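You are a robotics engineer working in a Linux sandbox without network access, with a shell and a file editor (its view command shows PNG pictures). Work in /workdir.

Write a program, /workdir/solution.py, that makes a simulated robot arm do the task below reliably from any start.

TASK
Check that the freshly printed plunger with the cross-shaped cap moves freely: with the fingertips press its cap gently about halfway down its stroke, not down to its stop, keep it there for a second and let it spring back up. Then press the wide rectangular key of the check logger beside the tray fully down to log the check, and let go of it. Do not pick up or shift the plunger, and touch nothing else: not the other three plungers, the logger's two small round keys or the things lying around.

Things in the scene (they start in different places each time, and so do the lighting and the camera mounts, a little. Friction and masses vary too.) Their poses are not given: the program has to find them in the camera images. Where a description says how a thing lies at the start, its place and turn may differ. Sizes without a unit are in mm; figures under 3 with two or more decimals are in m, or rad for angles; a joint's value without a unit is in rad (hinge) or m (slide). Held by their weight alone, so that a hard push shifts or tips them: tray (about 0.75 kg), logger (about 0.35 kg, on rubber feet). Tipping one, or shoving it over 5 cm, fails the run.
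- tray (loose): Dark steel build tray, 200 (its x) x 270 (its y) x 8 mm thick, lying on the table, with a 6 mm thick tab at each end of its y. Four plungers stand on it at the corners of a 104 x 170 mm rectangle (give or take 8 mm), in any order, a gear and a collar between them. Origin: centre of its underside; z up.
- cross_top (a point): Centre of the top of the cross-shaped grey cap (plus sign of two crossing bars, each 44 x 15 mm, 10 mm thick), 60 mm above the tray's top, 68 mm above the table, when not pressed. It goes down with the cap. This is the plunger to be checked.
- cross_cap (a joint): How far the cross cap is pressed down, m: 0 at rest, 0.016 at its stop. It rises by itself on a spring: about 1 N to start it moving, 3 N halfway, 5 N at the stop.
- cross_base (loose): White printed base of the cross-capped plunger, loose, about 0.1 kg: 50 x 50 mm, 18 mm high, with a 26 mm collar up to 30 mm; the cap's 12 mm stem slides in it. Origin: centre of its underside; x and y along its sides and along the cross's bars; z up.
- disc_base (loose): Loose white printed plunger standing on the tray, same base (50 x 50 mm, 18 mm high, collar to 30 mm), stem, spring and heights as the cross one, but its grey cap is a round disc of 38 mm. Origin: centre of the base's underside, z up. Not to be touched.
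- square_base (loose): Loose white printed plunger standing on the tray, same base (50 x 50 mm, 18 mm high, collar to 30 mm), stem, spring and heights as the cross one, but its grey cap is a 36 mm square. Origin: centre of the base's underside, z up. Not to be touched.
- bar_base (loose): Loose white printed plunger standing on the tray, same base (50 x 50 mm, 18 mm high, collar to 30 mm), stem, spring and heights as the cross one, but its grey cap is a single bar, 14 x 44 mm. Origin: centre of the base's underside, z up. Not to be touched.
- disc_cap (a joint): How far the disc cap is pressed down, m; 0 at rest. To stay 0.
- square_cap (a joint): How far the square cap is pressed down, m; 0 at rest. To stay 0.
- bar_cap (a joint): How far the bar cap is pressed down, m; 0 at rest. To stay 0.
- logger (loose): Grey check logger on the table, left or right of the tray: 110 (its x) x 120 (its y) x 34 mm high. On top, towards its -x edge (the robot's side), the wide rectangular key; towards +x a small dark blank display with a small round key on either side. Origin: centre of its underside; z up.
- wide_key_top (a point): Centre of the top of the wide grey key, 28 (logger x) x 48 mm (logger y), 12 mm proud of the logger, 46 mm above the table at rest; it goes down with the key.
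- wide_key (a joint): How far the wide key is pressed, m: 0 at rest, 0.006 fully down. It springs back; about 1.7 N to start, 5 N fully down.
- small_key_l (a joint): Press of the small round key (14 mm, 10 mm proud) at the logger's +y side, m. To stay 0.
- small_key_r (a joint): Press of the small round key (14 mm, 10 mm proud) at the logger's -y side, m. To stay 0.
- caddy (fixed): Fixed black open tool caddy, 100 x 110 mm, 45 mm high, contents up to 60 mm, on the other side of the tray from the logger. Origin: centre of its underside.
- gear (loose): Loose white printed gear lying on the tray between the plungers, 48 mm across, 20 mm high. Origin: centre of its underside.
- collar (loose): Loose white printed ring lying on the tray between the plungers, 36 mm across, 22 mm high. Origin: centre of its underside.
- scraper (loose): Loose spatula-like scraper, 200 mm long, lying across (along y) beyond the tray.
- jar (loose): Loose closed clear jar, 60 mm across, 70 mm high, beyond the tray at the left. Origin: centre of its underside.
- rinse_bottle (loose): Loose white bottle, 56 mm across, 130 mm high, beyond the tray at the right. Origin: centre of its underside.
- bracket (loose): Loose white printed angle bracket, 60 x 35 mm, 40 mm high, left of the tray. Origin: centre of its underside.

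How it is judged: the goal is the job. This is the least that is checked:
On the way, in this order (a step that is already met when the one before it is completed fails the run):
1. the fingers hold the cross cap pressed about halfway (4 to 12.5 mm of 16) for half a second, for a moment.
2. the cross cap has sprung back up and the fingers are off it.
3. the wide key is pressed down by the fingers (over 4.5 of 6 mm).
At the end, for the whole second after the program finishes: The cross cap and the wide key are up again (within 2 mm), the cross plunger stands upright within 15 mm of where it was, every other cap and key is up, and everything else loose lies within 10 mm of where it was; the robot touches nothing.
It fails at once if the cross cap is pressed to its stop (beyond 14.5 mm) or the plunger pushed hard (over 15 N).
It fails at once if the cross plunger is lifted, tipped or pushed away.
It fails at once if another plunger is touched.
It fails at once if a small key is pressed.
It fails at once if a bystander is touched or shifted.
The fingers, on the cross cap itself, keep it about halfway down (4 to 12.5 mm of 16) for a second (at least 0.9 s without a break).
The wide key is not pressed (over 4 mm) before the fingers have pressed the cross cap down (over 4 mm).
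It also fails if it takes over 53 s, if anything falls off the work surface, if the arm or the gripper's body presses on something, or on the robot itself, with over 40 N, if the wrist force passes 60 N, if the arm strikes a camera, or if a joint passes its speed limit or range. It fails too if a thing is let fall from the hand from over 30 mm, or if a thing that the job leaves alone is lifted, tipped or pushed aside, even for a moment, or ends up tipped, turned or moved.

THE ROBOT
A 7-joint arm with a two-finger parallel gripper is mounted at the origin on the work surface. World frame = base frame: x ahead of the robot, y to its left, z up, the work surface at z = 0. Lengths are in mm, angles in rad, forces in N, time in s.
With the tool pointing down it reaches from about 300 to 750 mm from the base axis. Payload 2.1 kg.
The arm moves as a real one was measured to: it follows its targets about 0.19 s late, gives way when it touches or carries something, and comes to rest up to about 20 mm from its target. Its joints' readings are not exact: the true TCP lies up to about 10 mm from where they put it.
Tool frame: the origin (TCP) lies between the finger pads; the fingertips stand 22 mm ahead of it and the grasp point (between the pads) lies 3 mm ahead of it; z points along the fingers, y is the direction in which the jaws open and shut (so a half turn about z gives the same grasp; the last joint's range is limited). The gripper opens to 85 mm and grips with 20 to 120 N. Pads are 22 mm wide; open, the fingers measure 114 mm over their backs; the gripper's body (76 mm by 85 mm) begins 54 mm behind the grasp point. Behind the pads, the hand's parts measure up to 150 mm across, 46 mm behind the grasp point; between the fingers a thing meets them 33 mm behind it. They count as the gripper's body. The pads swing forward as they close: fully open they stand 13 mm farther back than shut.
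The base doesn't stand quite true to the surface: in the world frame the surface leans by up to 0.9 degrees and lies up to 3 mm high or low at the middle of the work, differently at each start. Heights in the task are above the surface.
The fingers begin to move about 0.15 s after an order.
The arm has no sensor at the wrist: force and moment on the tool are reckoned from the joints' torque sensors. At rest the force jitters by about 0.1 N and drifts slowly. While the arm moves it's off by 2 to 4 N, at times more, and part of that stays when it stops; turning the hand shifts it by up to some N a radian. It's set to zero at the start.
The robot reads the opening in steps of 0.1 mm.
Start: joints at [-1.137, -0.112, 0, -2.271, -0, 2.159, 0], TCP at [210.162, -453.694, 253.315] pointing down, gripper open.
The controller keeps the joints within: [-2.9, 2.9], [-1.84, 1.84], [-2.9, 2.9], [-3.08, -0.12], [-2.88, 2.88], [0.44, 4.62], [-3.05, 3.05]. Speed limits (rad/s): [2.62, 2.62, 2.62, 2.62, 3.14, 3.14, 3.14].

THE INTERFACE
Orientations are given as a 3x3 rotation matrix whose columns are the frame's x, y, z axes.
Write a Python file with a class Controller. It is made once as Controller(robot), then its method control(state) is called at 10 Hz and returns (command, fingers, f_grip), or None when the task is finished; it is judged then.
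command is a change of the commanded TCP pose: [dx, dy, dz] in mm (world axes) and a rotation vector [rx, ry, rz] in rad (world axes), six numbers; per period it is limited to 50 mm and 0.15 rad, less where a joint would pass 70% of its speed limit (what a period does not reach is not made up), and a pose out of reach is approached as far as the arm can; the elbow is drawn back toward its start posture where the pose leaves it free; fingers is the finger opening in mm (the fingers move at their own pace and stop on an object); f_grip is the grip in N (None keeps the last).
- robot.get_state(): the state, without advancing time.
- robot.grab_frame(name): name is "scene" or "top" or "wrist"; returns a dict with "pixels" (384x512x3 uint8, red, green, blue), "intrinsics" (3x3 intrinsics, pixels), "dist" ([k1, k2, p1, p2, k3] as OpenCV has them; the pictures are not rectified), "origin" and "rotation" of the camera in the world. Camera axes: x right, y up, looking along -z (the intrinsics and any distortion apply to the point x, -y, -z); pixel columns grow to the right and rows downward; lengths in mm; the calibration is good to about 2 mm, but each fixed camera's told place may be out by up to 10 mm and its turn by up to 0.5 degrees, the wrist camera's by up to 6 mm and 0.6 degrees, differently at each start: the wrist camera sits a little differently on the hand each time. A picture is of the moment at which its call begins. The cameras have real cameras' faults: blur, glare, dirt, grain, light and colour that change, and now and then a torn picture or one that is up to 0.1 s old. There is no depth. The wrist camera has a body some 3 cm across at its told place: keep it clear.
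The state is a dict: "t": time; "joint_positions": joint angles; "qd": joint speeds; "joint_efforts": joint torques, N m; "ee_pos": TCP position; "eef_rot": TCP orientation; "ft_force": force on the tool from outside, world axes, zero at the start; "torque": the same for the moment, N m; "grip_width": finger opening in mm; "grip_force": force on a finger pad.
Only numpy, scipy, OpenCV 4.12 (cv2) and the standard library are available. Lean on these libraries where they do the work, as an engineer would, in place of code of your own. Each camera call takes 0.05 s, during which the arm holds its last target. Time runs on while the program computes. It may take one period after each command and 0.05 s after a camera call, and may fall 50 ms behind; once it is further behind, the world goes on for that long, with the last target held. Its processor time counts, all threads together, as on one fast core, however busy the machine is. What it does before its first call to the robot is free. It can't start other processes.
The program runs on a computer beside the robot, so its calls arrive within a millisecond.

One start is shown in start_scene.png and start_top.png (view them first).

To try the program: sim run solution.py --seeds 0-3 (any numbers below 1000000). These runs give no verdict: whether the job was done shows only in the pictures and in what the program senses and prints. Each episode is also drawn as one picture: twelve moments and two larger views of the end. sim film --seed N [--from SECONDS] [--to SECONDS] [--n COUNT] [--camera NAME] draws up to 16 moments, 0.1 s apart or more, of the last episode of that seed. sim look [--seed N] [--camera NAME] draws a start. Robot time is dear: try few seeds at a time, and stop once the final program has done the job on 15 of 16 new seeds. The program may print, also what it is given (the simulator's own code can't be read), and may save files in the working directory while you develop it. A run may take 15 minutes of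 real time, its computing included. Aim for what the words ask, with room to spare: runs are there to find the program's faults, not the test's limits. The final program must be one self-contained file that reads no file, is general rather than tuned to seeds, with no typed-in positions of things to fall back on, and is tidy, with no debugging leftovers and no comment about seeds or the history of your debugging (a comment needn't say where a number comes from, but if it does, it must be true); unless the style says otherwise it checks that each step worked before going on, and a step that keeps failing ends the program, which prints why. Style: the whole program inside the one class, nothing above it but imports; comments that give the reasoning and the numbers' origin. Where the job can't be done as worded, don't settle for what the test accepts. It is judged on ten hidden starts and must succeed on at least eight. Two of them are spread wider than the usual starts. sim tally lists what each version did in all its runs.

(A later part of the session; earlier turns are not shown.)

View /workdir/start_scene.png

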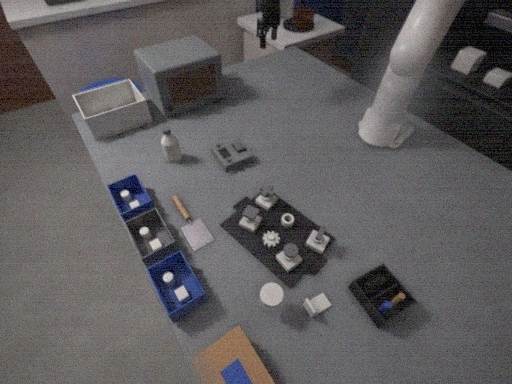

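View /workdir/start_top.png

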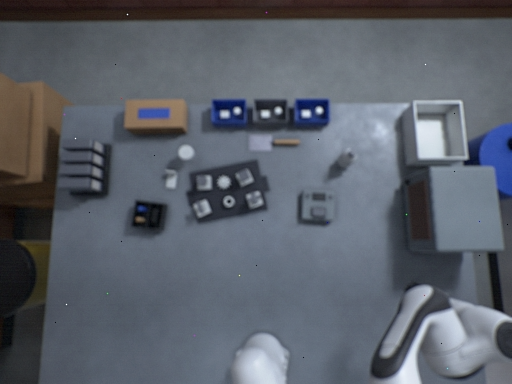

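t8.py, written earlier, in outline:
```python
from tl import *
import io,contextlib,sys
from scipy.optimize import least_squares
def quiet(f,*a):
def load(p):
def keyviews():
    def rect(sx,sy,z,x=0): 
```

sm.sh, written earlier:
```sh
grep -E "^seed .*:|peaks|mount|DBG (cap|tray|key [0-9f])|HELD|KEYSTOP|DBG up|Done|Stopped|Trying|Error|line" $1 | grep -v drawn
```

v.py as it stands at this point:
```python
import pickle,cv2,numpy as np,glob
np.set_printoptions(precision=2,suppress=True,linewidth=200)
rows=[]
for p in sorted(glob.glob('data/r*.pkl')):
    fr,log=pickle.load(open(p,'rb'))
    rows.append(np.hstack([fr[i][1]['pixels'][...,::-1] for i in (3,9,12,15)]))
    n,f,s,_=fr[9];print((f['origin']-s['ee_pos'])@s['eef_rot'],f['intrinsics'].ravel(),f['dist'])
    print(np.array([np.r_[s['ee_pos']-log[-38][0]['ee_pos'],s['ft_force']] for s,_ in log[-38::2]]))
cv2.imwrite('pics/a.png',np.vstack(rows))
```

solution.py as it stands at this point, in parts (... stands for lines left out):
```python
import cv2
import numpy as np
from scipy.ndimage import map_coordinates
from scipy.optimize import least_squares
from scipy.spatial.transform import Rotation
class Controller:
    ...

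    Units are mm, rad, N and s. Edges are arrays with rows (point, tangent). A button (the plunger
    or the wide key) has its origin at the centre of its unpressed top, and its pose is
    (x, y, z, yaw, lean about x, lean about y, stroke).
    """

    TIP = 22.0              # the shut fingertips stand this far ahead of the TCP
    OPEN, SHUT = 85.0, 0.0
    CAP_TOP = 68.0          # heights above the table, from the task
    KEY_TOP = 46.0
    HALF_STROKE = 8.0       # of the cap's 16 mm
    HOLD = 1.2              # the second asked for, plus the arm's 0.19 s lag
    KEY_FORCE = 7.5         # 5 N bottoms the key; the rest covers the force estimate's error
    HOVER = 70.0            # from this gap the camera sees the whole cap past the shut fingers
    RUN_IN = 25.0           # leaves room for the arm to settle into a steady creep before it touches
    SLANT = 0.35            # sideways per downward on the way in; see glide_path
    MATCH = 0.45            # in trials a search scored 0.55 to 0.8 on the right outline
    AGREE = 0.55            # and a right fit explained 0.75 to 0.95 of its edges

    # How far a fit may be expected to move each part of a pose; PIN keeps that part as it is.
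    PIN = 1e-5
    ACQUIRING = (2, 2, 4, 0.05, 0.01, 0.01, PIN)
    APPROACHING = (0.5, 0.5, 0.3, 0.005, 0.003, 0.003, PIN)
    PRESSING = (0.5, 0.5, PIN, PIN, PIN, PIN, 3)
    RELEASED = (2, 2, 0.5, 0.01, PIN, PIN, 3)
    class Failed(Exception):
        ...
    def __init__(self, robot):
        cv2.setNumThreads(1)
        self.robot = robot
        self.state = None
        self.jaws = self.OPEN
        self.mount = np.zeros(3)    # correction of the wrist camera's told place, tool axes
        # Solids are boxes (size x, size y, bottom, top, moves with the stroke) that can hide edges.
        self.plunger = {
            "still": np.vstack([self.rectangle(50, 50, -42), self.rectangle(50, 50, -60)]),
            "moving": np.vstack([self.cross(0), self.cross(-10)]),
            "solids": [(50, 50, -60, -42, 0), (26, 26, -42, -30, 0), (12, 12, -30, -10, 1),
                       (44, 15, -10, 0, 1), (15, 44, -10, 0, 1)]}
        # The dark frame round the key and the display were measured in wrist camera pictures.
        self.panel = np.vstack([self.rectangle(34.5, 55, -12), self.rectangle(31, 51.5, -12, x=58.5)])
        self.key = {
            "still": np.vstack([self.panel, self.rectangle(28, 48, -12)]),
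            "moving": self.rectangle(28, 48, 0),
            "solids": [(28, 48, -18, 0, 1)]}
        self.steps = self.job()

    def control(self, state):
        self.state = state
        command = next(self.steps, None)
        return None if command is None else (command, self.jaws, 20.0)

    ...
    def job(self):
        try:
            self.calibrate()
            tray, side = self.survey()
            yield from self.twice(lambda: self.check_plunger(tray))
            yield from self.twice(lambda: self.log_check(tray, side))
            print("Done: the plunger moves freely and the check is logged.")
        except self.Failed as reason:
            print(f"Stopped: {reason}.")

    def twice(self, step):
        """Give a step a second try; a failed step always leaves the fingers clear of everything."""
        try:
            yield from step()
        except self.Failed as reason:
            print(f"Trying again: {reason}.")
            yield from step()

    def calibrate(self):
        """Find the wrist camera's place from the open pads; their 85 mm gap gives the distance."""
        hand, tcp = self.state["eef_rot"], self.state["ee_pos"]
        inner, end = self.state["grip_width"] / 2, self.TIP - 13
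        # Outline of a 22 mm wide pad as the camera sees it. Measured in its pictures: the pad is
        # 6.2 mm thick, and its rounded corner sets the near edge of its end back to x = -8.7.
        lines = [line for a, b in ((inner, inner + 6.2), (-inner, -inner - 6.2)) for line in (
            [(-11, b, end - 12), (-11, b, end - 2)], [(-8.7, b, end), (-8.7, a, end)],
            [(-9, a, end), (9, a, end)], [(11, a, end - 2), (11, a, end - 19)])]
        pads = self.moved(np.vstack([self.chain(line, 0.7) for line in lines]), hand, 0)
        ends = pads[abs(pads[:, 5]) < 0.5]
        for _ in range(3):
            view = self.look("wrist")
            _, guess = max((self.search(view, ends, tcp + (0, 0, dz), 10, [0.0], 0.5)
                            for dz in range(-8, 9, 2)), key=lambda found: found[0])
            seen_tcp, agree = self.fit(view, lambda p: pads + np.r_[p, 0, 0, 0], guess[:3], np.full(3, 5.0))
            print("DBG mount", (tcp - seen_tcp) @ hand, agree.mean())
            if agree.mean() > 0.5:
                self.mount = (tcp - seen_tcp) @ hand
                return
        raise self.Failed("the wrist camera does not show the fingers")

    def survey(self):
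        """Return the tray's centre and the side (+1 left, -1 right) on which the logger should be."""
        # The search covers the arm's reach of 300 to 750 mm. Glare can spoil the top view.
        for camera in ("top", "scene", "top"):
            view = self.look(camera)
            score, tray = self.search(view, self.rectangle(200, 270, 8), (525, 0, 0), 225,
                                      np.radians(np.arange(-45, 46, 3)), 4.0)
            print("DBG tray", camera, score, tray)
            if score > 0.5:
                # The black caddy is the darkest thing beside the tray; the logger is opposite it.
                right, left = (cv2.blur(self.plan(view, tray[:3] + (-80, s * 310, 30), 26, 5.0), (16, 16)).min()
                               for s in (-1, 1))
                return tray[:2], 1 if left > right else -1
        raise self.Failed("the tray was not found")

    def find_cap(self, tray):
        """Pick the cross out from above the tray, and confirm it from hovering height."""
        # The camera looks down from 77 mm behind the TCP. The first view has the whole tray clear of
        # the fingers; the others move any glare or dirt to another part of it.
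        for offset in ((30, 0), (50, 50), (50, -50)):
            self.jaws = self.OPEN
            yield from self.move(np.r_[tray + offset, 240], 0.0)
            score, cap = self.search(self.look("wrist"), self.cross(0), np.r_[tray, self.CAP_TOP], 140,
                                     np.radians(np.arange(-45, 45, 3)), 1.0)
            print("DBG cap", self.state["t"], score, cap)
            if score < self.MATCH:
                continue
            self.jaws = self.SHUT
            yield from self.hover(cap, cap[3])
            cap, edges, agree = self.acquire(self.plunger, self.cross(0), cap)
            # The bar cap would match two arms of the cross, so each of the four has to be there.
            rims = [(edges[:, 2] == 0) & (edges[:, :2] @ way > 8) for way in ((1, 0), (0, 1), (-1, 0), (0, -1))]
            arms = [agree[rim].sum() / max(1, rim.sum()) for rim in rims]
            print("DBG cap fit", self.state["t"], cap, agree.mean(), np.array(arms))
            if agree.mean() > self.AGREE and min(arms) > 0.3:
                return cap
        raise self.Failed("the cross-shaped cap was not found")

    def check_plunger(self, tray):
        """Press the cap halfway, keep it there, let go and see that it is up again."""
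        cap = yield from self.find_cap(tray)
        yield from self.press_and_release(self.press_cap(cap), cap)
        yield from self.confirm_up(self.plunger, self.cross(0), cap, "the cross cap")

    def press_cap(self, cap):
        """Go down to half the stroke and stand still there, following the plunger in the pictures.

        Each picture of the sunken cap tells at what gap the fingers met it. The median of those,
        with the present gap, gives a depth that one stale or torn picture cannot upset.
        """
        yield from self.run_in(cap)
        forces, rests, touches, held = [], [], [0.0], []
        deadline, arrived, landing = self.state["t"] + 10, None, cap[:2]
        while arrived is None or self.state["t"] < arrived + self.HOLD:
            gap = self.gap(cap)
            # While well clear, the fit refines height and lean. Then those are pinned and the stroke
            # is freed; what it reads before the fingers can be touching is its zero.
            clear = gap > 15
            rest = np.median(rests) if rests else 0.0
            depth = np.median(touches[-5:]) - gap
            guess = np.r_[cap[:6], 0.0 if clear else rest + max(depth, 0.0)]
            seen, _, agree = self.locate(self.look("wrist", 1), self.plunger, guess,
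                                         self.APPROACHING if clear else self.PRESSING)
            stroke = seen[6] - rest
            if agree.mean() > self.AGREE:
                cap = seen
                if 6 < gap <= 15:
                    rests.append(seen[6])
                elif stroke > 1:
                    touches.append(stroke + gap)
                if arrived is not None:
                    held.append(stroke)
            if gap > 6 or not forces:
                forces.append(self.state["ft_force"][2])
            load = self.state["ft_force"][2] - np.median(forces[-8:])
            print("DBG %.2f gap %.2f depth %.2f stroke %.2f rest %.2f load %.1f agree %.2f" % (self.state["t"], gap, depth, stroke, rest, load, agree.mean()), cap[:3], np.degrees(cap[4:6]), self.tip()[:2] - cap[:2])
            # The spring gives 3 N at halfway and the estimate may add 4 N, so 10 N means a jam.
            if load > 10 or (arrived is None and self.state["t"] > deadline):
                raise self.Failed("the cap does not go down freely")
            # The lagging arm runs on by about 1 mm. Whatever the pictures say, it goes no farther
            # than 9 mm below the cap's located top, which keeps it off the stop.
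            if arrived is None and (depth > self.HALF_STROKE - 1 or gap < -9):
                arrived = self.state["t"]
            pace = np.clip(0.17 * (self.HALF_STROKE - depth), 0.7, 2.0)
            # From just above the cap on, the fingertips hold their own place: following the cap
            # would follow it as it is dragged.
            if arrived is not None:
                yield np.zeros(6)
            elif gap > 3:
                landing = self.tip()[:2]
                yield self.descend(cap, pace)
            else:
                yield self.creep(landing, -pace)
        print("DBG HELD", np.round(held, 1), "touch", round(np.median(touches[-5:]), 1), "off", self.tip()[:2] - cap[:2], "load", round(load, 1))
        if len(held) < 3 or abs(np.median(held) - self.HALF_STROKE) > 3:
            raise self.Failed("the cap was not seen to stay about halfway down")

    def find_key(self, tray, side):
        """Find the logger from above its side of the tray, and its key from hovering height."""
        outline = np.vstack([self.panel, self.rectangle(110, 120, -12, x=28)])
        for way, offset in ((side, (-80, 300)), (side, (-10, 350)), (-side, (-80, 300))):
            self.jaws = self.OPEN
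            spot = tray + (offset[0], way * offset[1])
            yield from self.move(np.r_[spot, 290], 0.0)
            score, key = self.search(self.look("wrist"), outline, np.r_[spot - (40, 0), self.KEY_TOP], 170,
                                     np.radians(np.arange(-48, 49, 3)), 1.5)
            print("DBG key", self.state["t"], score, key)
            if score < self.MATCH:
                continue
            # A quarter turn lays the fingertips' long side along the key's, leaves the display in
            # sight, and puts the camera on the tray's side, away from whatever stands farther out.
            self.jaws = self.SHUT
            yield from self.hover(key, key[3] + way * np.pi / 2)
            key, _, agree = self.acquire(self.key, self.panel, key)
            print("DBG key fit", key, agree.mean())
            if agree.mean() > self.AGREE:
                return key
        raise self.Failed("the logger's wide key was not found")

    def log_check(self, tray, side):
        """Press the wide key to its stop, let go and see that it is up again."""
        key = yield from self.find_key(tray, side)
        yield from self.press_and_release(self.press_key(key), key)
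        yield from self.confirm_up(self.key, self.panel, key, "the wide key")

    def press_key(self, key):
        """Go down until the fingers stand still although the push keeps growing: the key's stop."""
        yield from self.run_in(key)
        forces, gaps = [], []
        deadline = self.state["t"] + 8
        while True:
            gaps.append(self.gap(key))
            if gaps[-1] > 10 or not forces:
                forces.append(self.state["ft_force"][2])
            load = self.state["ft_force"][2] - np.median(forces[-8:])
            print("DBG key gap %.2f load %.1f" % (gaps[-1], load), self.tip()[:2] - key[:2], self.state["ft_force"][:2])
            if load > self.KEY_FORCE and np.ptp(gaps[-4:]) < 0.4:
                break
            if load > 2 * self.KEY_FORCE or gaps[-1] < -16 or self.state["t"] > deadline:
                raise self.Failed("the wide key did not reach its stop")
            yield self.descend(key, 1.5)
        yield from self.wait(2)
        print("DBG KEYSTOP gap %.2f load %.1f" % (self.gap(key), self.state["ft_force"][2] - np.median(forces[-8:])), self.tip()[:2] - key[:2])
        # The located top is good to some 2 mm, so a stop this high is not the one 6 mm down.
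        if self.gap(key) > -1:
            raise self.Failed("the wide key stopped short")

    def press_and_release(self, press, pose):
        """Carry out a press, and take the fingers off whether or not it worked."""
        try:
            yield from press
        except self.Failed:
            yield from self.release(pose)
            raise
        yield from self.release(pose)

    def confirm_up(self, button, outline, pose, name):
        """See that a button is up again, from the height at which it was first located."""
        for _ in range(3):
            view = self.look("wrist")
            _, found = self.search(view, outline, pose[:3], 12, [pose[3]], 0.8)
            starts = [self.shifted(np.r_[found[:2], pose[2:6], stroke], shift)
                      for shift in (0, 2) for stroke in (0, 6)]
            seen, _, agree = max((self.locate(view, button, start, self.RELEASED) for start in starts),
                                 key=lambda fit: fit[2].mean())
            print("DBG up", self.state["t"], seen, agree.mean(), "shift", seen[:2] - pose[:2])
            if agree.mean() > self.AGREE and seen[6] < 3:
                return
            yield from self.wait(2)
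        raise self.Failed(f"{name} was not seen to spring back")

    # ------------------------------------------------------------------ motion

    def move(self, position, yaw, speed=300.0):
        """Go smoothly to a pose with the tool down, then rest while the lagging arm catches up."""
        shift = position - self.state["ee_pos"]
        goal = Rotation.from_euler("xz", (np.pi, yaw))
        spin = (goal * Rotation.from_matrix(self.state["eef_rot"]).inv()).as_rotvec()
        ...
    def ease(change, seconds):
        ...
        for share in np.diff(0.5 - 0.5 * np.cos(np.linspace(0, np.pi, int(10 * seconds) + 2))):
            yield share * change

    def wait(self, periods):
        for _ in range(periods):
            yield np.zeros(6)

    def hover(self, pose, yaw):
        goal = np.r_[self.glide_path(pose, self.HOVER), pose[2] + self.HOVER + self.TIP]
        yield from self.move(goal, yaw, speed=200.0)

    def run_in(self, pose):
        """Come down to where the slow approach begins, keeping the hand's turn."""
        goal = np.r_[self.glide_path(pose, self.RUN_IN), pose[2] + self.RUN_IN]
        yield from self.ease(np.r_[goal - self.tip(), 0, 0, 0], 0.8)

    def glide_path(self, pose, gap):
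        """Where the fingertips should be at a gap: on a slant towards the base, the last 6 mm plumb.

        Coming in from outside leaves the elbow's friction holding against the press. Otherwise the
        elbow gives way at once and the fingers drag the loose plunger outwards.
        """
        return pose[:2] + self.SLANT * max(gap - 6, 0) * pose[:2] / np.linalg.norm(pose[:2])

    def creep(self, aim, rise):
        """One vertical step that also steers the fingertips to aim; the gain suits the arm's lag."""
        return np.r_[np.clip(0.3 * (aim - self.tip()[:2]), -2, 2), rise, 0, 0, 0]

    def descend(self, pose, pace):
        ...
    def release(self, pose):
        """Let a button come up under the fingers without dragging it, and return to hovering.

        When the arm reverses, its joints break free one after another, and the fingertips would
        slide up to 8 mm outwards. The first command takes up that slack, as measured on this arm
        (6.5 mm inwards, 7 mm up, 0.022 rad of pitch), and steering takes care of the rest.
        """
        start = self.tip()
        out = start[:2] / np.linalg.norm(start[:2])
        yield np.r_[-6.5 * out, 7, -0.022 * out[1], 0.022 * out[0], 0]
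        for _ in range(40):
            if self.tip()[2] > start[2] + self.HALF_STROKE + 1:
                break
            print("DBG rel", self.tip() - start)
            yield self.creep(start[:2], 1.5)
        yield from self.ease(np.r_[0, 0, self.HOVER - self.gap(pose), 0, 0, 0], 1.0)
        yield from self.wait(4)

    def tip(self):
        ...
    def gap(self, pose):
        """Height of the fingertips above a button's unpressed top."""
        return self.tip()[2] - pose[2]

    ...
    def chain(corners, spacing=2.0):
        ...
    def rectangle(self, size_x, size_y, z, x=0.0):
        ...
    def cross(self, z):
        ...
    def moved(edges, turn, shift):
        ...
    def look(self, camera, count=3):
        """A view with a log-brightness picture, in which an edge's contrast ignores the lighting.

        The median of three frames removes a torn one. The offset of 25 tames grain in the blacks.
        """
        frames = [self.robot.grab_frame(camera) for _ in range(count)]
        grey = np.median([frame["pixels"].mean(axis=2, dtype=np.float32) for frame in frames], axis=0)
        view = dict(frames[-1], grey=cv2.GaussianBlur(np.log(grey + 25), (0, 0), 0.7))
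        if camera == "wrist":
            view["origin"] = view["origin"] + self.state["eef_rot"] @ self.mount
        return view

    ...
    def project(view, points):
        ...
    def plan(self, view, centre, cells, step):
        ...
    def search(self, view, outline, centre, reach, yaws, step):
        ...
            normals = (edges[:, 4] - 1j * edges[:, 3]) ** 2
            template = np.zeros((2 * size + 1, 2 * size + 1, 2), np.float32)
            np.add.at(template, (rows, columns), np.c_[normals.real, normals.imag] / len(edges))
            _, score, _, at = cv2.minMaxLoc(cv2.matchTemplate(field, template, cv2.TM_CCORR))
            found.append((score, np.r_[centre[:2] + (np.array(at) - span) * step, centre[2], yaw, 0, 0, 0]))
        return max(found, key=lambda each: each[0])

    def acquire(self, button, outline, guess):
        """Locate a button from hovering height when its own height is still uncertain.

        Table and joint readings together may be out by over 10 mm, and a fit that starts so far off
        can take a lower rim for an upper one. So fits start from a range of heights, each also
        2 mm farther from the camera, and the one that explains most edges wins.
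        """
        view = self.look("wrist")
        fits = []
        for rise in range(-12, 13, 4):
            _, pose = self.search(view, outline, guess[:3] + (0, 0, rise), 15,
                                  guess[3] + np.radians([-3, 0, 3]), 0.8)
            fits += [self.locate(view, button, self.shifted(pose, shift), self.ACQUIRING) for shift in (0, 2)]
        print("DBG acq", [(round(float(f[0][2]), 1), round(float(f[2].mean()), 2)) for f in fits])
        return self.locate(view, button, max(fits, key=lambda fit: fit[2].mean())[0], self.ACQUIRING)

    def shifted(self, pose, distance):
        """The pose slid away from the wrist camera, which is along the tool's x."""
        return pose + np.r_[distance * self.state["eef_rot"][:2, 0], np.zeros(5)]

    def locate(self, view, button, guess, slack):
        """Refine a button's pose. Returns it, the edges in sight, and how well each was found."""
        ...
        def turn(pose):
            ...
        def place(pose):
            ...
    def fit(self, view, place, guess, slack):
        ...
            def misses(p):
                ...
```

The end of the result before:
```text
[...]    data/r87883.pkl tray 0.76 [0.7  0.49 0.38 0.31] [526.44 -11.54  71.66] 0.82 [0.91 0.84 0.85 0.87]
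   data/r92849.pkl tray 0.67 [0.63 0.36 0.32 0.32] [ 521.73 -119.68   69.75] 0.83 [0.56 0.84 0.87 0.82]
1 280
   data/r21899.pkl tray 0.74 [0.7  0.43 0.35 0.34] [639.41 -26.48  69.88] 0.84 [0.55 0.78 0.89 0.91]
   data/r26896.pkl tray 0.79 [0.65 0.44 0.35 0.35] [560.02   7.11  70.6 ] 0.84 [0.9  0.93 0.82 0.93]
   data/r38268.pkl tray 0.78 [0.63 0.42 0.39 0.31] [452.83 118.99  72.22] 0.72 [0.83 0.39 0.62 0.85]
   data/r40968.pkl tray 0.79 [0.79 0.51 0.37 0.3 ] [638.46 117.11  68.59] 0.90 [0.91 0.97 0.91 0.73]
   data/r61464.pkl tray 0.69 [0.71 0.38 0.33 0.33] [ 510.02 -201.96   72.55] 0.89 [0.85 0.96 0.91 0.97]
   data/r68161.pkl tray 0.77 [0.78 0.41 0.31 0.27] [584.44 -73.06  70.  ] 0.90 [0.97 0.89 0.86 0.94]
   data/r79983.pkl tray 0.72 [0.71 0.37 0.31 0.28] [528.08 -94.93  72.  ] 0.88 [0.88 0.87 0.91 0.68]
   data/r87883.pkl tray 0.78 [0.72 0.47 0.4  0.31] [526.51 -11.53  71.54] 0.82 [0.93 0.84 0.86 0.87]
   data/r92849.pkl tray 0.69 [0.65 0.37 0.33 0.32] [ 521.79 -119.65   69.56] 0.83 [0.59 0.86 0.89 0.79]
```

```bash
cd /workdir; python3 - <<'E'
s=open('solution.py').read()
def sub(a,b,new):
    global s
    i=s.index(a);j=s.index(b,i);s=s[:i]+new+s[j:]
def rep(a,b):
    global s
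    assert a in s,a
    s=s.replace(a,b)
sub('        """A view with a log','        frames =','''        """A view whose picture has its shadows and highlights stretched (a logit curve).

        That keeps edges clear in dim and in overexposed pictures alike; the margin of 25 at each
        end of the range tames the grain. The median of three frames removes a torn one.
        """
''')
rep("np.log(grey + 25)","np.log((grey + 25) / (280 - grey))")
rep('''            "still": np.vstack([self.panel, self.rectangle(28, 48, -12)]),''','''            "still": self.panel,''')
rep('''            key, _, agree = self.acquire(self.key, self.panel, key)
''','''            # The key's own rims are rounded and glint, so its place is taken from the flat panel.
            key, _, agree = self.acquire(dict(self.key, moving=np.empty((0, 6))), self.panel, key)
''')
sub('            # The bar cap would match','                return cap','''            # The bar cap would match one bar of the cross, so the ends of both have to be there.
            ends = [(edges[:, 2] == 0) & (abs(edges[:, axis]) > 8) for axis in (0, 1)]
            bars = [agree[end].sum() / max(1, end.sum()) for end in ends]
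            print("DBG cap fit", self.state["t"], cap, agree.mean(), np.array(bars))
            if agree.mean() > self.AGREE and min(bars) > self.MATCH:
''')
rep('''            yield from self.twice(lambda: self.check_plunger(tray))
            yield from self.twice(lambda: self.log_check(tray, side))
''','''            try:
                yield from self.check_plunger(tray)
            except self.Failed as reason:
                # A second check does no harm, whereas a second press of the key would log twice.
                print(f"Trying again: {reason}.")
                yield from self.check_plunger(tray)
            yield from self.log_check(tray, side)
''')
sub('    def twice','    def calibrate','')
open('solution.py','w').write(s)
E
cat > t10.py <<'E'
from t8 import *
for p in sorted(glob.glob('data/r*.pkl')):
    try: c,fr,log=load(p)
    except Exception as e: continue
    it=[k for k,f in enumerate(fr) if f[0]=='top'][0]
    ts,tr=c.search(view(c,fr,it),c.rectangle(200,270,8),(525,0,0),225,np.radians(np.arange(-45,46,3)),4.)
    v=view(c,fr,6);Y=np.radians(np.arange(-45,45,3))
    r=[c.search(v,c.cross(0),np.r_[tr[:2]+c.moved(np.array([[x,y,0,0,0,0.]]),Rotation.from_euler('z',tr[3]).as_matrix(),0)[0,:2],68],40,Y,1.) for x in (-52,52) for y in (-85,85)]
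    r.sort(key=lambda a:-a[0]);out=[]
    for a in r:
        c.robot.q=[f[1] for f in fr[6:9]];cap,edges,agree=quiet(c.acquire,c.plunger,c.cross(0),a[1])
        out.append('%.2f/%.2f'%(agree.mean(),min(agree[(edges[:,2]==0)&(abs(edges[:,ax])>8)].mean() for ax in (0,1))))
    print(p,'far-view fits',out)
    i=[k for k,f in enumerate(fr) if f[2]['grip_width']<10][0]
    c.robot.q=[f[1] for f in fr[i:i+3]];c.state=fr[i][2];cap,_,_=quiet(c.acquire,c.plunger,c.cross(0),r[0][1])
    if '38268' in p: continue
    c.run_in=lambda p:iter(());g=c.press_cap(cap);b=io.StringIO()
    with contextlib.redirect_stdout(b):
        try:
            for f in fr[i+3:]:
                if c.state['t']>8 and f[2]['t']-c.state['t']>.5: break
                c.state=f[2];c.robot.q=[f[1]];next(g)
        except StopIteration: pass
    L=b.getvalue().splitlines();print('    ',[l for l in L if 'HELD' not in l][-1][:120])
for p,c,fr,i,g in keyviews():
    c.robot.q=[f[1] for f in fr[i:i+3]];c.state=fr[i][2]
    k,_,a=quiet(c.acquire,dict(c.key,moving=np.empty((0,6))),c.panel,np.r_[g[:2],46,g[3:]]);print(p,'top-fit %.1f'%(g[2]-k[2]),'%.2f'%a.mean(),(k-g)[:2])
    c.robot.q=[f[1] for f in fr[i:i+3]]*3
    try: list(c.confirm_up(c.key,c.panel,k,''))
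    except Exception as e: print(e)
E
python3 t10.py
```

```text
data/r21899.pkl far-view fits ['0.81/0.87', '0.68/0.15', '0.47/0.46', '0.34/0.21']
     DBG 11.26 gap -5.07 depth 8.20 stroke 8.24 rest -0.61 load 2.7 agree 0.82 [638.11 -25.73  72.06] [-0.75  0.05] [ 1.33 -0
data/r26896.pkl far-view fits ['0.83/0.75', '0.45/0.49', '0.48/0.27', '0.43/0.36']
     DBG 11.59 gap -5.70 depth 8.11 stroke 8.12 rest -0.26 load 2.6 agree 0.87 [558.83   8.67  71.78] [-0.07 -1.63] [-0.01  0
data/r38268.pkl far-view fits ['0.85/0.76', '0.66/0.24', '0.51/0.47', '0.40/0.39']
data/r40968.pkl far-view fits ['0.89/0.94', '0.71/0.38', '0.43/0.28', '0.39/0.37']
     DBG 10.73 gap -6.33 depth 8.24 stroke 8.19 rest -0.28 load 3.1 agree 0.87 [636.99 118.95  70.07] [-1.23 -0.69] [ 0.21 -0
data/r61464.pkl far-view fits ['0.91/0.89', '0.62/0.19', '0.46/0.49', '0.38/0.40']
     DBG 10.82 gap -5.40 depth 7.72 stroke 7.70 rest -0.01 load 1.7 agree 0.83 [ 509.99 -199.64   73.09] [-1.68  0.37] [-0.3 
data/r68161.pkl far-view fits ['0.86/0.85', '0.40/0.28', '0.53/0.33', '0.46/0.43']
     DBG 11.17 gap -6.04 depth 7.89 stroke 7.91 rest -0.56 load 2.6 agree 0.85 [583.02 -71.42  71.28] [-0.45 -1.06] [ 0.33 -1
data/r79983.pkl far-view fits ['0.90/0.89', '0.61/0.55', '0.50/0.15', '0.42/0.40']
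     DBG 10.77 gap -5.69 depth 8.11 stroke 8.15 rest -1.05 load 3.2 agree 0.87 [526.75 -93.15  72.21] [-1.24 -2.17] [ 0.64 -0
data/r87883.pkl far-view fits ['0.81/0.89', '0.50/0.41', '0.39/0.45', '0.39/0.31']
     DBG 10.93 gap -4.99 depth 8.36 stroke 8.29 rest -0.09 load 2.5 agree 0.81 [525.78 -10.57  72.24] [-1.17 -1.06] [-0.2  -0
data/r92849.pkl far-view fits ['0.88/0.80', '0.48/0.31', '0.36/0.35', '0.42/0.27']
     DBG 10.72 gap -5.10 depth 8.00 stroke 8.19 rest -0.71 load 3.8 agree 0.82 [ 521.63 -117.55   69.46] [-1.38 -0.13] [ 1.2 
data/r21899.pkl top-fit 2.3 0.95 [-1.35 -0.74]
DBG up 19.5083 [487.36 365.85  49.89  -0.02  -0.03  -0.02   3.46] 0.9144313208794633 shift [ 0.03 -0.14]
DBG up 19.5083 [487.36 365.85  49.89  -0.02  -0.03  -0.02   3.46] 0.9144313208794633 shift [ 0.03 -0.14]
DBG up 19.5083 [487.36 365.85  49.89  -0.02  -0.03  -0.02   3.46] 0.9144313208794633 shift [ 0.03 -0.14]
 was not seen to spring back
data/r21899.pkl top-fit 2.0 0.97 [-1.85 -1.01]
DBG up 27.85 [486.87 365.67  50.23  -0.02  -0.01  -0.01   2.48] 0.9413129679883211 shift [ 0.04 -0.05]
data/r26896.pkl top-fit 3.8 0.80 [-1.74  0.1 ]
DBG up 19.4167 [471.88 355.54  52.15  -0.21  -0.01  -0.06   4.68] 0.7160645125146899 shift [ 0.08 -0.07]
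DBG up 19.4167 [471.88 355.54  52.15  -0.21  -0.01  -0.06   4.68] 0.7160645125146899 shift [ 0.08 -0.07]
DBG up 19.4167 [471.88 355.54  52.15  -0.21  -0.01  -0.06   4.68] 0.7160645125146899 shift [ 0.08 -0.07]
 was not seen to spring back
data/r26896.pkl top-fit 2.7 0.90 [-1.75  0.05]
DBG up 32.4083 [471.78 355.47  53.39  -0.2   -0.01  -0.04   4.77] 0.8119896937356608 shift [-0.01 -0.09]
DBG up 32.4083 [471.78 355.47  53.39  -0.2   -0.01  -0.04   4.77] 0.8119896937356608 shift [-0.01 -0.09]
DBG up 32.4083 [471.78 355.47  53.39  -0.2   -0.01  -0.04   4.77] 0.8119896937356608 shift [-0.01 -0.09]
 was not seen to spring back
data/r26896.pkl top-fit 3.1 0.91 [-1.08  0.08]
DBG up 40.6417 [472.52 355.51  52.82  -0.21  -0.01  -0.05   3.66] 0.8638457811348645 shift [ 0.05 -0.08]
DBG up 40.6417 [472.52 355.51  52.82  -0.21  -0.01  -0.05   3.66] 0.8638457811348645 shift [ 0.05 -0.08]
DBG up 40.6417 [472.52 355.51  52.82  -0.21  -0.01  -0.05   3.66] 0.8638457811348645 shift [ 0.05 -0.08]
 was not seen to spring back
data/r61464.pkl top-fit 3.2 0.93 [-0.53 -0.55]
DBG up 18.4083 [ 433.48 -413.91   52.1     0.15    0.01   -0.02    4.28] 0.9021356992421046 shift [ 0.15 -0.1 ]
DBG up 18.4083 [ 433.48 -413.91   52.1     0.15    0.01   -0.02    4.28] 0.9021356992421046 shift [ 0.15 -0.1 ]
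DBG up 18.4083 [ 433.48 -413.91   52.1     0.15    0.01   -0.02    4.28] 0.9021356992421046 shift [ 0.15 -0.1 ]
 was not seen to spring back
data/r61464.pkl top-fit 4.1 0.93 [-0.77 -1.5 ]
DBG up 26.5667 [ 433.2  -414.79   51.32    0.15   -0.01   -0.03    1.12] 0.9093432343089524 shift [ 0.11 -0.02]
data/r68161.pkl top-fit 1.3 0.94 [0.37 0.8 ]
DBG up 18.1583 [ 381.19 -348.68   50.65   -0.13   -0.01   -0.01    3.1 ] 0.907093038707095 shift [ 0.03 -0.12]
DBG up 18.1583 [ 381.19 -348.68   50.65   -0.13   -0.01   -0.01    3.1 ] 0.907093038707095 shift [ 0.03 -0.12]
DBG up 18.1583 [ 381.19 -348.68   50.65   -0.13   -0.01   -0.01    3.1 ] 0.907093038707095 shift [ 0.03 -0.12]
 was not seen to spring back
data/r68161.pkl top-fit 1.1 0.96 [1.61 0.59]
DBG up 23.9833 [ 382.4  -348.84   50.97   -0.12   -0.01   -0.01    2.85] 0.8813314296152607 shift [ 0.01 -0.07]
data/r79983.pkl top-fit 1.5 0.95 [0.02 0.23]
DBG up 19.2583 [345.32 319.97  44.87   0.05  -0.01  -0.03   1.87] 0.9505488044557758 shift [-0.06 -0.14]
data/r79983.pkl top-fit 1.3 0.96 [-0.35  0.37]
DBG up 27.1667 [344.99 320.24  45.     0.05  -0.    -0.03   1.7 ] 0.9514437394644747 shift [-0.01 -0.01]
data/r87883.pkl top-fit 3.9 0.91 [-0.5  0.1]
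DBG up 19.5 [370.31 384.41  46.01   0.19   0.    -0.04   2.34] 0.8485142727962381 shift [ 0.03 -0.18]
data/r87883.pkl top-fit 0.5 0.96 [-0.13 -0.42]
DBG up 33.2583 [370.66 384.11  49.12   0.19  -0.01  -0.01   4.03] 0.9510063716213728 shift [0.01 0.04]
DBG up 33.2583 [370.66 384.11  49.12   0.19  -0.01  -0.01   4.03] 0.9510063716213728 shift [0.01 0.04]
DBG up 33.2583 [370.66 384.11  49.12   0.19  -0.01  -0.01   4.03] 0.9510063716213728 shift [0.01 0.04]
 was not seen to spring back
data/r87883.pkl top-fit 1.4 0.97 [-0.05 -0.43]
DBG up 41.0833 [370.75 383.98  48.45   0.19  -0.    -0.02   3.31] 0.9583401331315772 shift [ 0.01 -0.08]
DBG up 41.0833 [370.75 383.98  48.45   0.19  -0.    -0.02   3.31] 0.9583401331315772 shift [ 0.01 -0.08]
DBG up 41.0833 [370.75 383.98  48.45   0.19  -0.    -0.02   3.31] 0.9583401331315772 shift [ 0.01 -0.08]
 was not seen to spring back
data/r92849.pkl top-fit 2.9 0.94 [-0.58  0.42]
DBG up 18.9583 [440.2  303.22  46.2    0.1   -0.02  -0.04   2.58] 0.9107937302983244 shift [0.12 0.06]
data/r92849.pkl top-fit 2.6 0.94 [-0.59  0.9 ]
DBG up 27.0083 [440.15 303.54  46.61   0.11  -0.02  -0.03   0.91] 0.9166007735607837 shift [ 0.08 -0.1 ]
```

```bash
cd /workdir; python3 - <<'E'
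s=open('solution.py').read()
def sub(a,b,new):
    global s
    i=s.index(a);j=s.index(b,i);s=s[:i]+new+s[j:]
def rep(a,b):
    global s
    assert a in s,a
    s=s.replace(a,b)
sub('        # Solids are boxes','        self.steps','''        # A button has a level outline to search for, edges that stay still or move with its stroke,
        # and boxes (size x, size y, bottom, top, moves) that can hide them. Sizes are the task's.
        self.plunger = {
            "name": "the cross cap",
            "outline": self.cross(0),
            "still": np.vstack([self.rectangle(50, 50, -42), self.rectangle(50, 50, -60)]),
            "moving": np.vstack([self.cross(0), self.cross(-10)]),
            "solids": [(50, 50, -60, -42, 0), (26, 26, -42, -30, 0), (12, 12, -30, -10, 1),
                       (44, 15, -10, 0, 1), (15, 44, -10, 0, 1)]}
        # The dark frame round the key and the display were measured in wrist camera pictures.
        panel = np.vstack([self.rectangle(34, 55, -12), self.rectangle(31, 51.5, -12, x=58.5)])
        self.key = {"name": "the wide key", "outline": panel, "still": panel,
                    "moving": self.rectangle(28, 48, 0), "solids": [(28, 48, -18, 0, 1)]}
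''')
sub('    def press_and_release','    # ------------------------------------------------------------------ motion','''    def operate(self, button, pose, press):
        """From hovering: press a button, let go whether or not that worked, and see it up again.

        The stroke is read before and after from the same place, so the reading's bias cancels.
        """
        before = self.read_stroke(button, pose) or 0.0
        try:
            yield from press(pose)
        except self.Failed:
            yield from self.release(pose)
            raise
        yield from self.release(pose)
        for _ in range(3):
            after = self.read_stroke(button, pose)
            if after is not None and after - before < 3:    # half of the key's stroke
                return
            yield from self.wait(2)
        raise self.Failed(f"{button['name']} was not seen to spring back")

''')
rep('''        yield from self.press_and_release(self.press_cap(cap), cap)
        yield from self.confirm_up(self.plunger, self.cross(0), cap, "the cross cap")
''','''        yield from self.operate(self.plunger, cap, self.press_cap)
''')
rep('''        yield from self.press_and_release(self.press_key(key), key)
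        yield from self.confirm_up(self.key, self.panel, key, "the wide key")
''','''        yield from self.operate(self.key, key, self.press_key)
''')
rep('''    def shifted(''','''    def read_stroke(self, button, pose):
        """How far down a located button looks from hovering height, or None if it is not made out."""
        view = self.look("wrist")
        _, found = self.search(view, button["outline"], pose[:3], 12, [pose[3]], 0.8)
        starts = [self.shifted(np.r_[found[:2], pose[2:6], stroke], shift) for shift in (0, 2) for stroke in (0, 6)]
        seen, _, agree = max((self.locate(view, button, start, self.RELEASED) for start in starts),
                             key=lambda fit: fit[2].mean())
        print("DBG up", self.state["t"], seen, agree.mean(), "shift", seen[:2] - pose[:2])
        return seen[6] if agree.mean() > self.AGREE else None

    def shifted(''')
rep("def acquire(self, button, outline, guess)","def acquire(self, button, guess)")
rep("self.search(view, outline, guess[:3]",'self.search(view, button["outline"], guess[:3]')
rep("self.acquire(self.plunger, self.cross(0), cap)","self.acquire(self.plunger, cap)")
rep("np.empty((0, 6))), self.panel, key)","np.empty((0, 6))), key)")
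rep("        outline = np.vstack([self.panel, self.rectangle(110, 120, -12, x=28)])",'''        # The middle of the logger's top was measured to lie 28 mm beyond the key.
        outline = np.vstack([self.key["outline"], self.rectangle(110, 120, -12, x=28)])''')
rep("return tray[:2], 1 if","return tray, 1 if")
rep("Return the tray's centre","Return the tray's pose")
rep("np.r_[tray + offset, 240]","np.r_[tray[:2] + offset, 240]")
rep("spot = tray + (","spot = tray[:2] + (")
rep("            if score > 0.5:\n","            if score > self.MATCH + 0.1:\n")
sub('            score, cap = self.search(self.look("wrist"), self.cross','                continue','''            view = self.look("wrist")
            found = [self.search(view, self.plunger["outline"], corner, 50, np.radians(np.arange(-45, 45, 3)), 1.0)
                     for corner in corners]
            (score, cap), (runner_up, _) = sorted(found, key=lambda each: -each[0])[:2]
            print("DBG cap", self.state["t"], score, runner_up, cap)
            # Other caps match the cross in part; in trials they stayed 0.2 or more behind it.
            if score < max(self.MATCH, runner_up + 0.1):
''')
rep('''        # The camera looks down from 77''','''        corners = Rotation.from_euler("z", tray[3]).apply(
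            [(x, y, self.CAP_TOP) for x in (-52, 52) for y in (-85, 85)]) + tray[:3]
        # The camera looks down from 77''')
rep('''        """Height of the fingertips above a button's unpressed top."""
        return self.tip()[2] - pose[2]''','''        """Height of the fingertips above a button's unpressed top."""
        return self.tip()[2] - pose[2] - self.EARLY''')
rep('''    OPEN, SHUT''','''    EARLY = 2.5             # measured: they touch this far (+-1.5) above a button's fitted top
    OPEN, SHUT''')
rep('''        yield from self.ease(np.r_[0, 0, self.HOVER - self.gap(pose), 0, 0, 0], 1.0)
        yield from self.wait(4)
''','''        yield from self.ease(np.r_[self.glide_path(pose, self.HOVER) - self.tip(), 0, 0, 0], 1.0)
        yield from self.wait(4)
''')
rep("self.HALF_STROKE + 1:","self.HALF_STROKE + 1.5:")
sub('    def hover(','    def creep','''    def hover(self, pose, yaw):
        yield from self.move(self.glide_path(pose, self.HOVER) + (0, 0, self.TIP), yaw, speed=200.0)

    def run_in(self, pose):
        """Come down from hovering to where the slow approach begins."""
        yield from self.ease(np.r_[self.glide_path(pose, self.RUN_IN) - self.tip(), 0, 0, 0], 0.8)

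    def glide_path(self, pose, gap):
        """Where the fingertips should be at a gap: on a slant towards the base, the last 4 mm plumb.

        Coming in from outside leaves the elbow's friction holding against the press. Otherwise the
        elbow gives way at once and the fingers drag the loose plunger outwards.
        """
        out = self.SLANT * max(gap - 4, 0) * pose[:2] / np.linalg.norm(pose[:2])
        return pose[:3] + np.r_[out, gap + self.EARLY]

''')
rep("0.3 * (aim - self.tip()[:2])","0.3 * (aim - self.tip())[:2]")
rep("self.creep(start[:2], 1.5)","self.creep(start, 1.5)")
rep("landing = self.tip()[:2]","landing = self.tip()")
rep("None, cap[:2]","None, cap[:3]")
rep("RUN_IN = 25.0 ","RUN_IN = 23.0 ")
rep("clear = gap > 15","clear = gap > 13");rep("6 < gap <= 15","4 < gap <= 13");rep("if gap > 6 or not","if gap > 4 or not");rep("elif gap > 3:","elif gap > 1.5:")
rep("gap < -9)","gap < -10)");rep("than 9 mm below the cap's located top, which keeps it off the stop.","than 10 mm below the cap's located top, which keeps it off the stop at 16 mm.")
rep("gaps[-1] > 10 or","gaps[-1] > 6 or")
rep("        if self.gap(key) > -1:","        if self.gap(key) > -2.5:");rep("good to some 2 mm, so","good to some 2.5 mm, so")
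open('solution.py','w').write(s)
E
rm -f data/r*.pkl; cat solution.py rec.py > dev.py; sim run dev.py --seeds 23-24 > o.txt; sim run dev.py --seeds 26-29 >> o.txt; sh sm.sh o.txt
```

```text
seed 23: ran (29.42 s, 0.97 s of it while the program computed)
  peaks (forces smoothed over 0.04 s; joint_speed as a share of its limit): {'wrist_N': 12.0, 'joint_speed': 0.35}
    DBG mount [-0.16  0.15  5.46] 0.8785823051772501
    DBG tray top 0.7755920886993408 [493.    64.     0.    -0.21   0.     0.     0.  ]
    DBG cap 3.25 0.7153080105781555 0.4712502360343933 [528.19 -14.95  68.     0.05   0.     0.     0.  ]
    DBG cap fit 4.9833 [526.59 -11.52  71.48   0.05  -0.02  -0.02   0.  ] 0.8425248556455005 [0.92 0.9 ]
    DBG up 4.9833 [526.68 -11.53  71.22   0.05  -0.02  -0.02   0.21] 0.8330119841440576 shift [ 0.1  -0.01]
    DBG HELD [7.9 8.3 8.4 8.4 8.4 8.4 8.4] touch 1.0 off [ 0.36 -0.41] load 2.2
    DBG up 14.25 [526.81 -12.26  71.62   0.04  -0.02  -0.02   0.79] 0.8441333818771365 shift [ 0.23 -0.73]
    DBG key 16.6 0.7775025367736816 [377.5  382.    46.     0.21   0.     0.     0.  ]
    DBG key fit [370.44 384.48  45.69   0.19   0.01  -0.04   0.  ] 0.9159065724203769
    DBG up 19.75 [370.4  384.3   45.93   0.19   0.01  -0.04   1.73] 0.9229859070950069 shift [-0.04 -0.18]
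    DBG KEYSTOP gap -4.40 load 11.2 [ 0.18 -0.14]
    DBG up 27.9167 [370.35 384.41  45.74   0.19   0.01  -0.04   1.56] 0.9029056017647256 shift [-0.1  -0.07]
    Done: the plunger moves freely and the check is logged.
seed 24: ran (29.26 s, 0.96 s of it while the program computed)
  peaks (forces smoothed over 0.04 s; joint_speed as a share of its limit): {'wrist_N': 11.49, 'joint_speed': 0.38}
    DBG mount [ 5.32 -4.8  -1.82] 0.9194287489284262
    DBG tray top 0.7752037644386292 [489.  40.   0.   0.   0.   0.   0.]
    DBG cap 3.15 0.63448166847229 0.445797324180603 [454.   118.    68.    -0.42   0.     0.     0.  ]
    DBG cap fit 4.9833 [452.82 118.9   72.24  -0.43   0.01  -0.02  -0.  ] 0.6883026417194942 [0.68 0.6 ]
    DBG up 4.9833 [452.64 119.01  71.89  -0.43   0.01  -0.02  -0.6 ] 0.7053651414206075 shift [-0.18  0.11]
    DBG HELD [7.6 7.8 7.8 7.8 7.8 7.8 7.8] touch -1.1 off [ 0.16 -0.32] load 4.4
    DBG up 14.2917 [453.01 118.81  72.51  -0.44   0.01  -0.02  -0.45] 0.7096182402039505 shift [ 0.19 -0.09]
    DBG key 16.1417 0.9052833318710327 [411.   350.5   46.     0.21   0.     0.     0.  ]
    DBG key fit [406.22 353.71  54.14   0.21   0.    -0.01   0.  ] 0.9217031535575366
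    DBG up 19.275 [406.16 353.82  54.07   0.21   0.    -0.01  -5.75] 0.9115024956748178 shift [-0.06  0.11]
    DBG KEYSTOP gap -8.31 load 11.7 [0.16 0.07]
    DBG up 27.725 [406.31 353.96  54.16   0.21   0.    -0.01  -7.39] 0.9135131214144331 shift [0.09 0.25]
    Done: the plunger moves freely and the check is logged.
seed 26: ran (29.96 s, 1.01 s of it while the program computed)
  peaks (forces smoothed over 0.04 s; joint_speed as a share of its limit): {'wrist_N': 9.97, 'joint_speed': 0.37}
    DBG mount [-3.74 -1.67  1.97] 0.9154221872852041
    DBG tray top 0.6974624395370483 [561.   56.    0.    0.1   0.    0.    0. ]
    DBG cap 3.4083 0.6731124520301819 0.42288991808891296 [625.83 155.97  68.     0.05   0.     0.     0.  ]
    DBG cap fit 5.35 [622.76 159.23  67.87   0.07  -0.03  -0.02  -0.  ] 0.8155793772249778 [0.86 0.82]
    DBG up 5.35 [622.55 159.52  67.46   0.07  -0.03  -0.02  -0.97] 0.835093727291026 shift [-0.21  0.29]
    DBG HELD [7.9 8.2 8.2 8.1 8.2 8.2 8.2] touch -0.8 off [-0.46 -0.23] load 2.0
    DBG up 15.2333 [622.91 159.69  67.14   0.06  -0.03  -0.02  -0.39] 0.8323028902724497 shift [0.15 0.46]
    DBG key 17.1833 0.7689589858055115 [445.5  390.5   46.     0.05   0.     0.     0.  ]
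    DBG key fit [441.29 392.31  48.09   0.05  -0.01   0.01   0.  ] 0.9608695451872491
    DBG up 20.025 [440.81 392.69  48.31   0.05  -0.01   0.01   4.26] 0.8936579405043626 shift [-0.48  0.39]
    DBG KEYSTOP gap -8.77 load 11.1 [-0.32 -0.24]
    DBG up 28.4583 [440.68 392.94  48.09   0.05  -0.01   0.01   3.05] 0.8653469828174205 shift [-0.61  0.63]
    Done: the plunger moves freely and the check is logged.
seed 27: ran (28.67 s, 0.97 s of it while the program computed)
  peaks (forces smoothed over 0.04 s; joint_speed as a share of its limit): {'wrist_N': 12.5, 'joint_speed': 0.37}
    DBG mount [ 1.29  3.03 -1.37] 0.9061877140029939
    DBG tray top 0.7174811363220215 [537.   -24.     0.    -0.05   0.     0.     0.  ]
    DBG cap 3.1 0.7584401369094849 0.3833070695400238 [ 586.48 -116.6    68.     -0.42    0.      0.      0.  ]
    DBG cap fit 4.9417 [ 586.08 -114.21   70.04   -0.41   -0.     -0.02   -0.  ] 0.8096952821349849 [0.91 0.82]
    DBG up 4.9417 [ 586.17 -113.97   69.84   -0.41   -0.     -0.02    0.01] 0.8250469830418328 shift [0.09 0.24]
    DBG HELD [7.9 8.1 8.1 8.2 8.3 8.3 8.1] touch 1.7 off [-1.04 -0.11] load 2.4
    DBG up 14.225 [ 586.12 -113.92   69.88   -0.41   -0.     -0.02   -0.42] 0.8231160415366009 shift [0.03 0.3 ]
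    DBG key 16.175 0.823390543460846 [ 408.   -336.     46.     -0.31    0.      0.      0.  ]
    DBG key fit [ 407.79 -338.34   41.55   -0.29   -0.02   -0.05    0.  ] 0.862336077418313
    DBG up 19.4167 [ 407.77 -337.95   42.07   -0.29   -0.02   -0.05    1.24] 0.8564641890311026 shift [-0.02  0.38]
    DBG KEYSTOP gap -1.96 load 11.8 [0.44 0.04]
    Stopped: the wide key stopped short.
seed 28: ran (29.99 s, 0.99 s of it while the program computed)
  peaks (forces smoothed over 0.04 s; joint_speed as a share of its limit): {'wrist_N': 13.51, 'joint_speed': 0.35}
    DBG mount [ 3.54 -3.06 -2.16] 0.9018592301528481
    DBG tray top 0.7579900026321411 [589.   156.     0.    -0.21   0.     0.     0.  ]
    DBG cap 3.7 0.6859834790229797 0.3839181065559387 [573.81 241.95  68.    -0.1    0.     0.     0.  ]
    DBG cap fit 5.5333 [570.68 241.46  72.33  -0.1    0.    -0.01  -0.  ] 0.7948435283158097 [0.87 0.86]
    DBG up 5.5333 [570.78 241.28  72.01  -0.1    0.    -0.01   0.07] 0.8084922343616391 shift [ 0.1  -0.19]
    DBG HELD [8.  8.5 8.5 8.5 8.6 8.5 8.5] touch 1.0 off [-1.65 -0.89] load 3.1
    DBG up 14.95 [570.25 241.37  72.12  -0.1    0.    -0.01  -1.42] 0.8293870485480854 shift [-0.43 -0.09]
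    DBG key 17.3 0.7903714179992676 [ 421.  -207.    46.    -0.1    0.     0.     0. ]
    DBG key fit [ 421.67 -206.98   50.11   -0.12    0.     -0.02    0.  ] 0.8748020630891898
    DBG up 20.2417 [ 421.86 -207.29   49.96   -0.12    0.     -0.02    4.53] 0.7839052043164466 shift [ 0.19 -0.31]
    DBG KEYSTOP gap -7.03 load 12.3 [-0.07  0.22]
    DBG up 28.4833 [ 421.67 -207.18   49.68   -0.12    0.     -0.02    4.16] 0.7729345120694743 shift [-0.  -0.2]
    Done: the plunger moves freely and the check is logged.
seed 29: ran (28.82 s, 1.07 s of it while the program computed)
  peaks (forces smoothed over 0.04 s; joint_speed as a share of its limit): {'wrist_N': 10.58, 'joint_speed': 0.37}
    DBG mount [-2.05  0.26  3.51] 0.8820594977810607
    DBG tray top 0.780218243598938 [541.  -92.    0.   -0.1   0.    0.    0. ]
    DBG cap 3.0083 0.6362901329994202 0.5090335607528687 [ 504.4 -178.1   68.     0.1    0.     0.     0. ]
    DBG cap fit 4.85 [ 505.34 -176.39   72.84    0.09   -0.04   -0.     -0.  ] 0.87296261865852 [0.9  0.92]
    DBG up 4.85 [ 505.26 -176.4    73.05    0.1    -0.04   -0.     -0.17] 0.8759396980631885 shift [-0.08 -0.01]
    DBG HELD [7.8 7.7 8.  7.8 8.  8.  7.9] touch -0.0 off [ 0.05 -0.55] load 4.8
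    DBG up 14.4667 [ 505.42 -176.28   72.45    0.1    -0.04   -0.     -0.69] 0.8356570352751934 shift [0.07 0.11]
    DBG key 16.3167 0.7457879185676575 [ 470.5  -428.     46.      0.05    0.      0.      0.  ]
    DBG key fit [ 467.16 -420.08   58.07    0.02   -0.      0.01    0.  ] 0.9307141627595099
    DBG up 19.0583 [ 466.59 -420.38   58.4     0.02   -0.      0.01    3.86] 0.8842713356311914 shift [-0.57 -0.3 ]
    DBG KEYSTOP gap -7.24 load 9.4 [-1.74  1.58]
    DBG up 27.325 [ 466.45 -420.77   58.46    0.02   -0.      0.01    4.29] 0.8938749990799898 shift [-0.71 -0.69]
    Done: the plunger moves freely and the check is logged.
```

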